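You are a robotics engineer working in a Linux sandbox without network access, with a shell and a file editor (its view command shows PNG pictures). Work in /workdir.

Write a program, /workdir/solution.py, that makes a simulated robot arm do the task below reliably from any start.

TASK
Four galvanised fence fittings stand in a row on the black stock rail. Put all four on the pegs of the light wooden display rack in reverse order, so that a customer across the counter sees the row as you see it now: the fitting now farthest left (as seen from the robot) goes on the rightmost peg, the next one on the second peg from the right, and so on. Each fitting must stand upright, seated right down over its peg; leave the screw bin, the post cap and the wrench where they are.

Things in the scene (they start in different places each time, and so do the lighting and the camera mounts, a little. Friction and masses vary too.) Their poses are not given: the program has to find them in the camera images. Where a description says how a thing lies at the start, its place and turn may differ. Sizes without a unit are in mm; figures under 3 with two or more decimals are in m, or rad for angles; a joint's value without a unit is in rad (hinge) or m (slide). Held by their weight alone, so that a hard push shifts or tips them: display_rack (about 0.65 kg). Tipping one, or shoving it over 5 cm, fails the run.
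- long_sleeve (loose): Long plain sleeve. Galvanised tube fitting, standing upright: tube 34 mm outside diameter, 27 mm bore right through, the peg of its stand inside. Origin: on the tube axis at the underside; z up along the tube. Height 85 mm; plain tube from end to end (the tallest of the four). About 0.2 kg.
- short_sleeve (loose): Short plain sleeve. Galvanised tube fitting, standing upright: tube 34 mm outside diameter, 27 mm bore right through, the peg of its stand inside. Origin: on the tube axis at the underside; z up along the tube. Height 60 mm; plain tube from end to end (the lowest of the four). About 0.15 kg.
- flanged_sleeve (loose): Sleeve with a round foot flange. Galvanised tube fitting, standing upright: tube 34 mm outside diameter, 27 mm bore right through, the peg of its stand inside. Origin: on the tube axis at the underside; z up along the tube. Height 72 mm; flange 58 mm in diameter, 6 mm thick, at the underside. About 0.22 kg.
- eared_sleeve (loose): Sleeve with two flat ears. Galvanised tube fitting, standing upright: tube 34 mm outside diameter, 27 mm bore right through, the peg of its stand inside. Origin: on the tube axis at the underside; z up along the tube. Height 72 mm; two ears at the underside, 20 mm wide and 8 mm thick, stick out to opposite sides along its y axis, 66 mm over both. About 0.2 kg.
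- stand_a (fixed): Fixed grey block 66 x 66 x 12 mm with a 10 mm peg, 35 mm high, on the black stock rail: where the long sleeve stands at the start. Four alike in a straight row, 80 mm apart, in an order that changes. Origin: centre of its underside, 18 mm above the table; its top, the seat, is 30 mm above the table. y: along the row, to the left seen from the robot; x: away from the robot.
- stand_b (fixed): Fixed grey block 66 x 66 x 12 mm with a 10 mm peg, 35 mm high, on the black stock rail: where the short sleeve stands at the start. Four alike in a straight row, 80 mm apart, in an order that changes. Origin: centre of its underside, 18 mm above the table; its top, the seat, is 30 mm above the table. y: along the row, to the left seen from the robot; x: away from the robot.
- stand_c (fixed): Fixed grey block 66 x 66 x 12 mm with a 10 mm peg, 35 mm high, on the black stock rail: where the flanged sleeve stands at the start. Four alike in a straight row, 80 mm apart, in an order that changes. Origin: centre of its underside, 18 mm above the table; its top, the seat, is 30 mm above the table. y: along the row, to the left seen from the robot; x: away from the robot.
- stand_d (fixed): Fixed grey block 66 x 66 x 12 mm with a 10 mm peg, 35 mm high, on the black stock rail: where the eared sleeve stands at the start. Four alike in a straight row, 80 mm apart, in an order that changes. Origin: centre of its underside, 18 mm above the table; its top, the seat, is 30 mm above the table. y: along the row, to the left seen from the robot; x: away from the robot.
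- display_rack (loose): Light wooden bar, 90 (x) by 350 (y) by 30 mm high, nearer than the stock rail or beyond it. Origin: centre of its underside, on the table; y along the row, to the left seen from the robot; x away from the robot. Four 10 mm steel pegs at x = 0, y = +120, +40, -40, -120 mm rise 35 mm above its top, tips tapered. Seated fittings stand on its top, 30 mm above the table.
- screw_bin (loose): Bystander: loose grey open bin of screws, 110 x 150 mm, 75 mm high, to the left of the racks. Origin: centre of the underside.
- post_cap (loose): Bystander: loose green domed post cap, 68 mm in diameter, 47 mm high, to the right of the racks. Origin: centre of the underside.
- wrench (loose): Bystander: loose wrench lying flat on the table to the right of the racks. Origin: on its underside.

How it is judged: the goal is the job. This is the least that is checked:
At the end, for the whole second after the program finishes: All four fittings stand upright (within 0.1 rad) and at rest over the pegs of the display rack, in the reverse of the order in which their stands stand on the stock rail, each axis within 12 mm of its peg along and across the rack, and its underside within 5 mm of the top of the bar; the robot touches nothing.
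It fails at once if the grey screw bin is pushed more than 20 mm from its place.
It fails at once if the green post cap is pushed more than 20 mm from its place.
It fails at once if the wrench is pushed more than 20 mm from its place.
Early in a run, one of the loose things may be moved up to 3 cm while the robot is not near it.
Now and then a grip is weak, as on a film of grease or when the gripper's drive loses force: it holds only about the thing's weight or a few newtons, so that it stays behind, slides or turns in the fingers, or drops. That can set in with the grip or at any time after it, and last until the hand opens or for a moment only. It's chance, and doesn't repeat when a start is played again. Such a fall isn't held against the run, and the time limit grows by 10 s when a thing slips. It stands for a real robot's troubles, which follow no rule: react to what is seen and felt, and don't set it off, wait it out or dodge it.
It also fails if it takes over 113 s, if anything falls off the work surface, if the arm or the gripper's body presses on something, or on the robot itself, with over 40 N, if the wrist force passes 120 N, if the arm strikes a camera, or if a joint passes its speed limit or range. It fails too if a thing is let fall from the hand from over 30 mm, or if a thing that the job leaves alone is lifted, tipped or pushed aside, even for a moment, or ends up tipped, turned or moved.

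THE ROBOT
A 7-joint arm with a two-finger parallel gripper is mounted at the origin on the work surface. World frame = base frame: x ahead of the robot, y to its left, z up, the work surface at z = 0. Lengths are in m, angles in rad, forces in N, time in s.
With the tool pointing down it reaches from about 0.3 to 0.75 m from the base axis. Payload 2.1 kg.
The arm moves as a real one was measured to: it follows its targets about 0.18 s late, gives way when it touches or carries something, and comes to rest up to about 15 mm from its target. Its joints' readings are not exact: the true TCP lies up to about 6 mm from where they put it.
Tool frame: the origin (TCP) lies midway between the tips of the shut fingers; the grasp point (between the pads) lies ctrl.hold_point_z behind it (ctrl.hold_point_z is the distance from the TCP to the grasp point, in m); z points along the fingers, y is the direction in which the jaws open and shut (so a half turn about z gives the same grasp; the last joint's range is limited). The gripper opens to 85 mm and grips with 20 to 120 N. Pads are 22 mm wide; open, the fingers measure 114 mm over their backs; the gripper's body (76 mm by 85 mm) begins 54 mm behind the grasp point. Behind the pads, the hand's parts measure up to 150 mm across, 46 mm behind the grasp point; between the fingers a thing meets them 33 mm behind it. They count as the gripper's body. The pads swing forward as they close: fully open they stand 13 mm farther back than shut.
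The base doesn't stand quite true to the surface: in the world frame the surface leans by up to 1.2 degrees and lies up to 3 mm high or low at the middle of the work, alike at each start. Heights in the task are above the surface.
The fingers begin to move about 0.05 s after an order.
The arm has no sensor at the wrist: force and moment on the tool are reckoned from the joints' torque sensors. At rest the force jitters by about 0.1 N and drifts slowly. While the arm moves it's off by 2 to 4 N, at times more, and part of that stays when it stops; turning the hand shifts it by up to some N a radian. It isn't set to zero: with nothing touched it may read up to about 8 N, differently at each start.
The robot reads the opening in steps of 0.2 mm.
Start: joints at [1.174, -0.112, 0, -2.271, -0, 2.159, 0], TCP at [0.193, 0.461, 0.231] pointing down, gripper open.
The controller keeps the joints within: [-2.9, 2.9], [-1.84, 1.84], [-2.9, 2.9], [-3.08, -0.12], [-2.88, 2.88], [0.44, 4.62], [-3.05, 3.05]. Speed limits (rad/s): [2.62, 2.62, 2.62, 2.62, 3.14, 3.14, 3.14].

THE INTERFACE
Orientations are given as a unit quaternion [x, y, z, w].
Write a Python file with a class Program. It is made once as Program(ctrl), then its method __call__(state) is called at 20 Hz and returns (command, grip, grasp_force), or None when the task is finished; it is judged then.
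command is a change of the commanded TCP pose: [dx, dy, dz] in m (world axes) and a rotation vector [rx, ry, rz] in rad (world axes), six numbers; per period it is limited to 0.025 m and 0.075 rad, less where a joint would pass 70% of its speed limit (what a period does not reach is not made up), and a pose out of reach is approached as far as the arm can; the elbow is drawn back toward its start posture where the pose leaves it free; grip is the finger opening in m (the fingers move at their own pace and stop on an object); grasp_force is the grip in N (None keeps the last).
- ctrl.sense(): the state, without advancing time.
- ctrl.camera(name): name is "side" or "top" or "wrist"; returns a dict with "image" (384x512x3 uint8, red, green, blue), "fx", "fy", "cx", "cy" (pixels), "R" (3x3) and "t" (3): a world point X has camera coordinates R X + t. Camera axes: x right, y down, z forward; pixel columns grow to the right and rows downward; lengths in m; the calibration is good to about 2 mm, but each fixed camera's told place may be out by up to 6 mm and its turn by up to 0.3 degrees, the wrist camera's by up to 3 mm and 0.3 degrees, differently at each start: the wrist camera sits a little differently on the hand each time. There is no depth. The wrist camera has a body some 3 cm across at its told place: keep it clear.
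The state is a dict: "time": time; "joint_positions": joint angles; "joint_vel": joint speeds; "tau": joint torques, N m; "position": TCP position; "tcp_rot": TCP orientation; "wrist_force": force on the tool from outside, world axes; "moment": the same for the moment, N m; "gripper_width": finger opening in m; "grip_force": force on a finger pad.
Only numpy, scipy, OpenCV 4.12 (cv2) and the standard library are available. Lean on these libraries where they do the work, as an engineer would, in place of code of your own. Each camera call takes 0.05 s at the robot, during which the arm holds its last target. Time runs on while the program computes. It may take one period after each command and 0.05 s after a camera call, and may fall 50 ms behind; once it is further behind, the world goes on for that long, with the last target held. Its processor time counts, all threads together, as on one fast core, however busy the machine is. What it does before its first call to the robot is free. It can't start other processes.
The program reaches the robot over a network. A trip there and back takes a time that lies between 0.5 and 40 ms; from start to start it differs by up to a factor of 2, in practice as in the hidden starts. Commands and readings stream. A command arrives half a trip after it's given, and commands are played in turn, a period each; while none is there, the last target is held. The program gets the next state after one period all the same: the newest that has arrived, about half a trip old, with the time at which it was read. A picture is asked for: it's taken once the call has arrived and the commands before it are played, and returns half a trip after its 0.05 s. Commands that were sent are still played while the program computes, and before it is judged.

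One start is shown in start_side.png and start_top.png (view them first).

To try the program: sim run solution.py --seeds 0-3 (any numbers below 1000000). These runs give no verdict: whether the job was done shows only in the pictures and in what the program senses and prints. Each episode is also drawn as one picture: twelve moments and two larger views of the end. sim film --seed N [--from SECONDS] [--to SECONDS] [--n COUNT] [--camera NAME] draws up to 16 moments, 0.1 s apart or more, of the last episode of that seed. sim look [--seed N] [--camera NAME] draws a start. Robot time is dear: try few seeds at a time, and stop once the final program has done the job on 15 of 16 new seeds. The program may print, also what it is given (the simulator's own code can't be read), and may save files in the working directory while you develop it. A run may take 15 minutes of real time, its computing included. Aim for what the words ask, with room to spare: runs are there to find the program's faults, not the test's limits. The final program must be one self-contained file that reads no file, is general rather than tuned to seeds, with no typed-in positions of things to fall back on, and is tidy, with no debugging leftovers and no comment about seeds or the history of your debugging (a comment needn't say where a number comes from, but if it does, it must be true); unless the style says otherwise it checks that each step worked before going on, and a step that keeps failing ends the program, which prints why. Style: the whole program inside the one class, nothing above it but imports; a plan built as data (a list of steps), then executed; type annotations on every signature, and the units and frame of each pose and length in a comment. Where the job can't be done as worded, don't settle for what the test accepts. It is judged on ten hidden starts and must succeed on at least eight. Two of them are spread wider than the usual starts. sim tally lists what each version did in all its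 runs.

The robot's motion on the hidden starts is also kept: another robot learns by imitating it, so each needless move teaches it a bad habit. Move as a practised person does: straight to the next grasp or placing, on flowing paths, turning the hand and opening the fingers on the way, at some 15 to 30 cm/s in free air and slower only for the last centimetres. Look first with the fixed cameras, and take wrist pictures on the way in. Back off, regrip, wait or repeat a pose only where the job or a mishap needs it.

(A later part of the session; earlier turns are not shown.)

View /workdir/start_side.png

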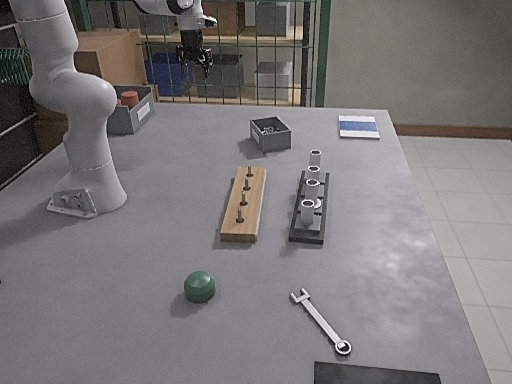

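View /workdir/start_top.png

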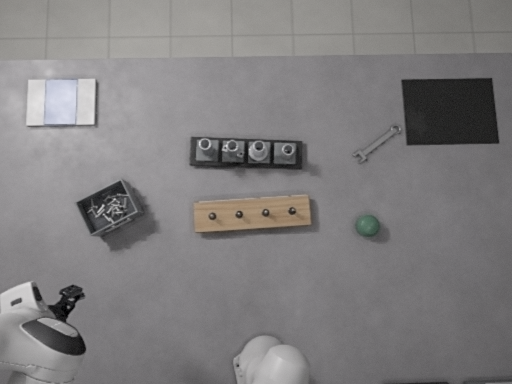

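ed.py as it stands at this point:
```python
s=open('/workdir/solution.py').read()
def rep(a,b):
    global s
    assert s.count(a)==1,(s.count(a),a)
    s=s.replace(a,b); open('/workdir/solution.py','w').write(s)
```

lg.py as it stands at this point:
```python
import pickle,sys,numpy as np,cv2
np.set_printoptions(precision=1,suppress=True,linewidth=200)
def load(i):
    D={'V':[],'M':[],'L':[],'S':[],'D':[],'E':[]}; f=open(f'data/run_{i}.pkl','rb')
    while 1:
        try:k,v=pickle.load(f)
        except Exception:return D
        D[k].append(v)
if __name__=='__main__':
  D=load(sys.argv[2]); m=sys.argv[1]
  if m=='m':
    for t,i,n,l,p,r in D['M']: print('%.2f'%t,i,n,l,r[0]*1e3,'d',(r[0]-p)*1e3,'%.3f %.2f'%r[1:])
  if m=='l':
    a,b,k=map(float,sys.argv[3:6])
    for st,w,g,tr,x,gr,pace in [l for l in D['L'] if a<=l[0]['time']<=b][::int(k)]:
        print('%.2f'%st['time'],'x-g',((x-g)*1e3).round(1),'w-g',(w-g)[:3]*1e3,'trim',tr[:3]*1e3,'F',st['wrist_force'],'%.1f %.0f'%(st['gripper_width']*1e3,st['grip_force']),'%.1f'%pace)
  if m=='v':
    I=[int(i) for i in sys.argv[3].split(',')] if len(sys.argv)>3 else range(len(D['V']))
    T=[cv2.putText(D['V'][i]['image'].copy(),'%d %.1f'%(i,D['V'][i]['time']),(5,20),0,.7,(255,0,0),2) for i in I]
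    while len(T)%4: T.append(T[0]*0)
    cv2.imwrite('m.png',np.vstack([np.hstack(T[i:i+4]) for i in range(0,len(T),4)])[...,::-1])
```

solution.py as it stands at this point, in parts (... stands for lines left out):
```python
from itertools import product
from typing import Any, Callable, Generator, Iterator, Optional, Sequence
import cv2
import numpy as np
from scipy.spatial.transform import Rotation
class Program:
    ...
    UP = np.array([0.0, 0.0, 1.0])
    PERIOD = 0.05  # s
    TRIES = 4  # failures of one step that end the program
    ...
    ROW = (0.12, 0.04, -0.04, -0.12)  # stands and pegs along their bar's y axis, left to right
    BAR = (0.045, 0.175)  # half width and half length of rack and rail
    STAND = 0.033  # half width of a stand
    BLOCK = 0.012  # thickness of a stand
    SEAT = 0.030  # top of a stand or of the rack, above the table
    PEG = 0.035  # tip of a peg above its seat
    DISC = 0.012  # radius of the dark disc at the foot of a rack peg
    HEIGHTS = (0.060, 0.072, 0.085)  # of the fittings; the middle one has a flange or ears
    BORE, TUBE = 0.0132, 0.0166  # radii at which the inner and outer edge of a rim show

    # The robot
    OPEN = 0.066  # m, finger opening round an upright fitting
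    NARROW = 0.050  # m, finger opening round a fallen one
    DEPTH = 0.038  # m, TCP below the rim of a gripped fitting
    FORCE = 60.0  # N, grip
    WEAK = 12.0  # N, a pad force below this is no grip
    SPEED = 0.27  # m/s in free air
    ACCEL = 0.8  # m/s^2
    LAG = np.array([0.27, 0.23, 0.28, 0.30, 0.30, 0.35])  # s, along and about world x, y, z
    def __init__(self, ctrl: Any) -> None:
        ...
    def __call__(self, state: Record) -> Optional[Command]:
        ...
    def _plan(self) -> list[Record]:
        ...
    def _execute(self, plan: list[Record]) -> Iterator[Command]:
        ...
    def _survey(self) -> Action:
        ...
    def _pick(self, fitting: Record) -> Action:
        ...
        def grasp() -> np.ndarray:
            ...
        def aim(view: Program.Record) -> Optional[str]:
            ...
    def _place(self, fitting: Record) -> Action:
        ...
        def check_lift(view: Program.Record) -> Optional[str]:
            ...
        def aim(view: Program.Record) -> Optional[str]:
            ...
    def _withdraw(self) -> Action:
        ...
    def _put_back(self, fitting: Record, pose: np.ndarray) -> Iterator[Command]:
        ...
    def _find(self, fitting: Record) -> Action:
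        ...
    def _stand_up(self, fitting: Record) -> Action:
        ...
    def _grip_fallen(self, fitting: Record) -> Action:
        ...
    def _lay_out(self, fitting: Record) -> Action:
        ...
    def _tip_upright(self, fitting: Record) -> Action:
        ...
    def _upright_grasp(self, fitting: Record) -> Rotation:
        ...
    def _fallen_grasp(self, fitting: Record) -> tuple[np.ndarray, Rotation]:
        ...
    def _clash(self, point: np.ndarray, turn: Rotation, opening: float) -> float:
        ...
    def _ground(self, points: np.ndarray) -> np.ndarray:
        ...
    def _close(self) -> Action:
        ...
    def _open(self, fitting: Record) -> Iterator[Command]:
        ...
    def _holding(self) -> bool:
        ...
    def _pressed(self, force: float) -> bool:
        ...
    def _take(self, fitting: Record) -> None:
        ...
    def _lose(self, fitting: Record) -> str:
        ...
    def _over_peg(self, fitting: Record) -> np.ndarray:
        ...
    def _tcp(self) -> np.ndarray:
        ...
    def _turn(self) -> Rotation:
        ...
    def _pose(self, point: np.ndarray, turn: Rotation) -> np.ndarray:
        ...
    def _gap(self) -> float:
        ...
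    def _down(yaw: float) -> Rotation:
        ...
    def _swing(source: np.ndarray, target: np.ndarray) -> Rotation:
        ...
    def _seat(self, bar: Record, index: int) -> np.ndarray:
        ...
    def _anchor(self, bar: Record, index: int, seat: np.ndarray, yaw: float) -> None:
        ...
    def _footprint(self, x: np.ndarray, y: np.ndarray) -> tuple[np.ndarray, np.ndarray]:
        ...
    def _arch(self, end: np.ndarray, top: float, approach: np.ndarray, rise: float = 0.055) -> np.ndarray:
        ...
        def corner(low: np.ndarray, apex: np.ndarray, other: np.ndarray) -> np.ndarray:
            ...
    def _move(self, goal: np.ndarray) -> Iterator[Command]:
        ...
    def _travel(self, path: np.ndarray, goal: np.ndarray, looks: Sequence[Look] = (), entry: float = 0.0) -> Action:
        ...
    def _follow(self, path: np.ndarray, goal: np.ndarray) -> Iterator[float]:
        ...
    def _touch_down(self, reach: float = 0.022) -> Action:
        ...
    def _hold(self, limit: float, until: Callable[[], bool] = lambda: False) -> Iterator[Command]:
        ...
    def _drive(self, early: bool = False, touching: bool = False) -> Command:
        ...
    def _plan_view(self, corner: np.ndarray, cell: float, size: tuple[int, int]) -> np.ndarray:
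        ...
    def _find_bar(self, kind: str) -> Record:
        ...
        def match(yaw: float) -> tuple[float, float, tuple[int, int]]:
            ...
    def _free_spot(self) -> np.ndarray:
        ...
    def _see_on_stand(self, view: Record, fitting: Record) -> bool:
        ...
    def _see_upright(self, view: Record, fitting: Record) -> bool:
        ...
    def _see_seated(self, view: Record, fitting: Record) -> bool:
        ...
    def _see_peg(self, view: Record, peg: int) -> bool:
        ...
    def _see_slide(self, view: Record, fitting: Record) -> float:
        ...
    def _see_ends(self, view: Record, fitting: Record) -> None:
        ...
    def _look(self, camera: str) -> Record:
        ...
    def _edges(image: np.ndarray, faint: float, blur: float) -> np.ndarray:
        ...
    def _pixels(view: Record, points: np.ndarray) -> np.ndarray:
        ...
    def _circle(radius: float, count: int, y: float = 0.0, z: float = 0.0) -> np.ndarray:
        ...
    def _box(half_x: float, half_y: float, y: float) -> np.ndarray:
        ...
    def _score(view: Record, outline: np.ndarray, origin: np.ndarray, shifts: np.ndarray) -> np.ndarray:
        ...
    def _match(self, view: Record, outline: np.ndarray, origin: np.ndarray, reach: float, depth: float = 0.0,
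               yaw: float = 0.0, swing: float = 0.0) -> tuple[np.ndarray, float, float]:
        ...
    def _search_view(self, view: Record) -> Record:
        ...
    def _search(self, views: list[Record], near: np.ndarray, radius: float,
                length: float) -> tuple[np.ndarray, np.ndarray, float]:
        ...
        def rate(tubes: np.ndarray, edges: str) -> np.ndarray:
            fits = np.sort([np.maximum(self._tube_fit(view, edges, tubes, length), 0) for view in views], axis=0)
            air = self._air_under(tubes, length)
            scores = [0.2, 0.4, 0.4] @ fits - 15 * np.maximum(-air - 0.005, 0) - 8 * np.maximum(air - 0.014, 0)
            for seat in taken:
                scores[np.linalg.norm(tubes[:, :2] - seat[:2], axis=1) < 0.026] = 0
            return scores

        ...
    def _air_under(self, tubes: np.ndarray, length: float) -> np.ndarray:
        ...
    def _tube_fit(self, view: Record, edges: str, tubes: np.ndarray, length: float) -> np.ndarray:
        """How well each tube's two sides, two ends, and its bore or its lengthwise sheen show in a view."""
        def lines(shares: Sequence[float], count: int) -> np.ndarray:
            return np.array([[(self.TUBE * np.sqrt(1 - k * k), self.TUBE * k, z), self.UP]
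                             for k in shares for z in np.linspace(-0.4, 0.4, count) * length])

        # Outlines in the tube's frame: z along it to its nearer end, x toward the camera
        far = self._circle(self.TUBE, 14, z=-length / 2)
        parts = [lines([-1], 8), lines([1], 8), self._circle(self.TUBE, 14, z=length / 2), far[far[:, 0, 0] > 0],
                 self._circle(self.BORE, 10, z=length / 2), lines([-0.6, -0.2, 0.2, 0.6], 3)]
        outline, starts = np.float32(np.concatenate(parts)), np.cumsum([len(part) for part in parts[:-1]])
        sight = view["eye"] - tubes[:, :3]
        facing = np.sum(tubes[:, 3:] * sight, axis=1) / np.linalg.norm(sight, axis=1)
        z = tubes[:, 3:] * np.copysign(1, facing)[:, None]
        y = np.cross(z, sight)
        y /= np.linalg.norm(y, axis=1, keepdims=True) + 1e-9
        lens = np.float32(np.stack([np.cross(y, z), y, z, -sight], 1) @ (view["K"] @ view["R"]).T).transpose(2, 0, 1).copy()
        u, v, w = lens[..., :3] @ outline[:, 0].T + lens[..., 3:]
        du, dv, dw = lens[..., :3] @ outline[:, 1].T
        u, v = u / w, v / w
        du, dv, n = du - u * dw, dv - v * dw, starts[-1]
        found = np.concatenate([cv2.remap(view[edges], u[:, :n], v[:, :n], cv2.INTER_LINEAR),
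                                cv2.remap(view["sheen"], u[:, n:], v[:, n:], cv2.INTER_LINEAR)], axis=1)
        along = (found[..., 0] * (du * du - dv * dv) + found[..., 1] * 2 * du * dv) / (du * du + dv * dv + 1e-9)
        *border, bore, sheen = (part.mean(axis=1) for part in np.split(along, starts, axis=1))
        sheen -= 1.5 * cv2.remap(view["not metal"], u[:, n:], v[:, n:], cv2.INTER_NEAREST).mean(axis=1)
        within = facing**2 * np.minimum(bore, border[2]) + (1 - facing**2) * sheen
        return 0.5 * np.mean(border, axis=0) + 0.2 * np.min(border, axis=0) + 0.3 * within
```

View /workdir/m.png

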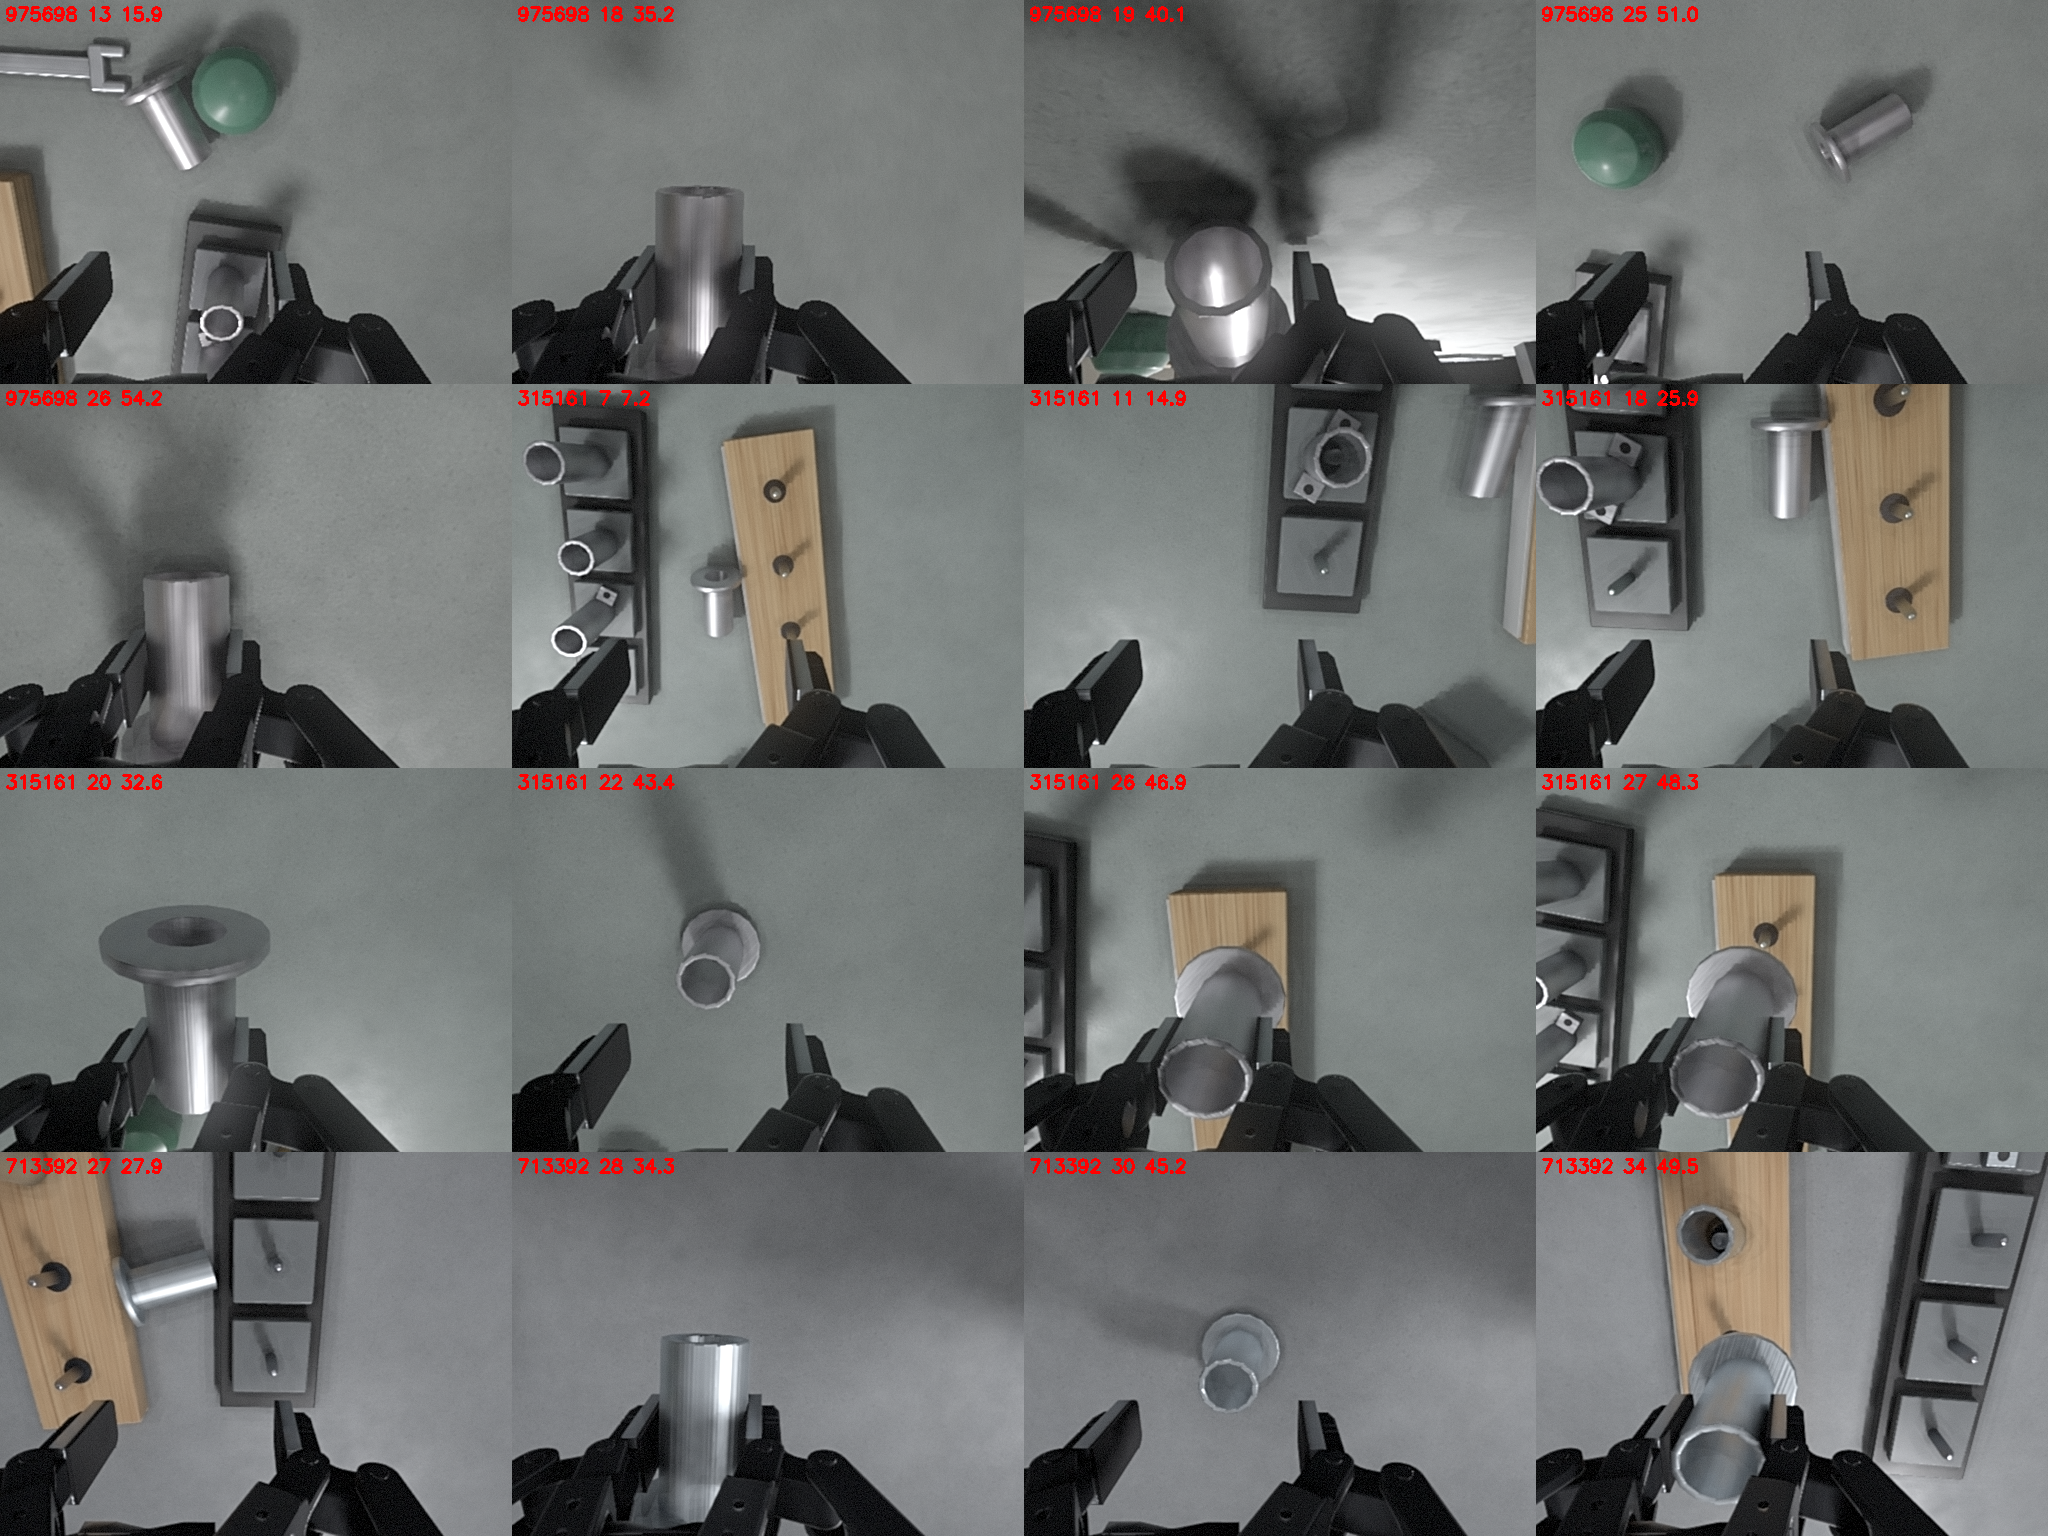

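```bash
cd /workdir; python3 - <<'E'
from ed import rep
rep('''        far = self._circle(self.TUBE, 14, z=-length / 2)
        parts = [lines([-1], 8), lines([1], 8), self._circle(self.TUBE, 14, z=length / 2), far[far[:, 0, 0] > 0],
                 self._circle(self.BORE, 10, z=length / 2), lines([-0.6, -0.2, 0.2, 0.6], 3)]
''','''        parts = [lines([-1], 8), lines([1], 8)]
        for radius in (self.TUBE, self.FLANGE) if length == self.HEIGHTS[1] else (self.TUBE,):
            far = self._circle(radius, 14, z=-length / 2)
            parts += [self._circle(radius, 14, z=length / 2), far[far[:, 0, 0] > 0]]
        parts += [self._circle(self.BORE, 10, z=length / 2), lines([-0.6, -0.2, 0.2, 0.6], 3)]
''')
rep('''        *border, bore, sheen = (part.mean(axis=1) for part in np.split(along, starts, axis=1))
''','''        left, right, *ends, bore, sheen = (part.mean(axis=1) for part in np.split(along, starts, axis=1))
        border = [left, right, np.max(ends[0::2], axis=0), np.max(ends[1::2], axis=0)]
''')
rep('''    BORE, TUBE =''','''    FLANGE = 0.029  # its radius
    BORE, TUBE =''')
rep('''            for seat in taken:
                scores[np.linalg.norm(tubes[:, :2] - seat[:2], axis=1) < 0.026] = 0''','''            for seat, share in product(taken, (-0.35, 0, 0.35)):
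                scores[np.hypot(*(tubes[:, :2] + share * length * tubes[:, 3:5] - seat[:2]).T) < 0.022] = 0''')
E
cat > resr.py <<'E'
from lg import *
from solution import Program as P, Rotation
from multiprocessing import Pool
import time
class C:
    def camera(s,n): return s.v
def job(a):
    cv2.setNumThreads(1)
    i,V,args,rack,rail,F=a; p=P.__new__(P); p.ctrl=C(); p.rack,p.rail,p.fittings=rack,rail,F; p.random=np.random.default_rng(0); W=[]
    for v in V: p.ctrl.v=v; W.append(p._search_view(p._look('w')))
    t=time.process_time(); c,ax,s=p._search(W,*args); T=[]
    for v in W[:2]:
        im=v['image'].copy()
        for z in(-1,1): cv2.polylines(im,[np.int32(p._pixels(v,c+P._swing(P.UP,ax).apply(P._circle(.017,24,z=z*args[-1]/2)[:,0])).round())],True,(255,0,0))
        T.append(cv2.resize(cv2.getRectSubPix(im,(140,140),tuple(np.clip(p._pixels(v,c[None])[0],0,[511,383]))),(200,200)))
    return '%s %s %s %.2f %.1fs'%(i,c*1e3,(ax*100).round(),s,time.process_time()-t),np.hstack(T)
J=[]
for i in sys.argv[1:]:
    D=load(i)
    for k,a,r,rack,rail,F in D['D']: J.append(((i,k),D['V'][k-3:k],a,rack,rail,F))
R=Pool(4).map(job,J); print(*[r[0] for r in R],sep='\n'); T=[r[1] for r in R]
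while len(T)%4: T.append(T[0]*0)
cv2.imwrite('m.png',np.vstack([np.hstack(T[i:i+4]) for i in range(0,len(T),4)])[...,::-1])
E
OMP_NUM_THREADS=1 OPENBLAS_NUM_THREADS=1 python3 resr.py 975698 315161 713392
python3 - <<'E'
from lg import *
for i in ('975698','315161','713392','184566'):
    print(i,[('%.2f'%l[0]['time'],int(np.abs(l[0]['joint_vel']).argmax()+1),'%.1f'%np.abs(l[0]['joint_vel']).max()) for l in load(i)['L'] if np.abs(l[0]['joint_vel']).max()>1.55][::2])
E
```

View /workdir/m.png

```text
('975698', 11) [ 525.7 -352.8   19.6] [ 44. -86.  27.] 0.35 2.8s
('975698', 14) [ 525.4 -349.6   23.1] [ 40. -88.  26.] 0.47 1.0s
('975698', 18) [ 525.3 -349.    22.1] [-39.  88. -27.] 0.43 1.0s
('975698', 23) [ 253.1 -397.9   12.7] [88. 46.  8.] 0.39 2.9s
('975698', 26) [ 253.1 -390.7   17.5] [85. 47. 23.] 0.36 0.8s
('975698', 31) [ 262.1 -397.9   23.3] [77. 48. 42.] 0.38 0.8s
('315161', 10) [520.4   7.8  22.7] [  3. -98.  21.] 0.37 2.6s
('315161', 13) [704.7  87.2  25.8] [ 8. 98. 20.] 0.23 0.8s
('315161', 17) [520.7  10.   19.2] [ -4.  99. -15.] 0.37 2.6s
('315161', 20) [521.8  12.3  19.8] [  3. -99.  12.] 0.42 0.8s
('713392', 25) [562.4 -56.5  23.8] [94. 20. 26.] 0.45 2.6s
('713392', 28) [562.  -54.   20.5] [93. 31. 20.] 0.50 0.8s
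975698 [('36.93', 7, '1.6'), ('37.03', 5, '1.9'), ('37.13', 5, '2.0'), ('37.23', 7, '1.8'), ('37.33', 7, '1.8'), ('37.43', 7, '1.8'), ('54.59', 5, '1.7'), ('54.69', 7, '1.8'), ('58.92', 7, '1.6'), ('59.02', 7, '1.7'), ('59.12', 7, '1.7'), ('59.22', 7, '1.7'), ('59.32', 7, '1.7'), ('59.42', 7, '1.8'), ('66.42', 5, '1.6'), ('66.52', 7, '1.9'), ('66.62', 7, '1.6')]
315161 [('34.81', 5, '1.6'), ('34.91', 5, '2.0'), ('35.01', 5, '2.0'), ('35.11', 7, '1.9'), ('35.21', 7, '1.9'), ('38.96', 7, '1.6'), ('39.06', 5, '1.9'), ('39.16', 5, '2.1'), ('39.26', 5, '2.1'), ('39.36', 5, '1.9'), ('39.46', 7, '1.8'), ('39.56', 7, '1.8'), ('39.66', 7, '1.6'), ('42.66', 7, '1.7'), ('42.76', 7, '1.8')]
713392 [('36.42', 5, '1.8'), ('36.52', 5, '2.0'), ('36.62', 5, '2.0'), ('36.72', 7, '1.8'), ('36.82', 7, '1.8'), ('36.92', 7, '1.8'), ('40.72', 7, '1.6'), ('40.82', 5, '2.0'), ('40.92', 5, '2.1'), ('41.02', 5, '2.1'), ('41.12', 7, '1.9'), ('41.22', 7, '1.9'), ('41.32', 7, '1.9'), ('44.37', 7, '1.6'), ('44.47', 7, '1.7'), ('44.57', 7, '1.6')]
184566 [('55.46', 7, '1.6'), ('55.56', 5, '1.9'), ('55.66', 5, '2.0'), ('55.76', 5, '1.9'), ('55.86', 7, '1.9'), ('55.96', 7, '1.9'), ('56.06', 7, '1.8'), ('95.95', 5, '1.8'), ('96.05', 7, '1.8'), ('96.15', 7, '1.7'), ('99.75', 5, '1.8'), ('99.85', 5, '2.1'), ('99.95', 5, '2.1'), ('100.05', 5, '2.0'), ('100.15', 7, '1.9'), ('100.25', 7, '1.8'), ('100.35', 7, '1.8'), ('100.45', 7, '1.6'), ('103.75', 7, '1.7')]
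```

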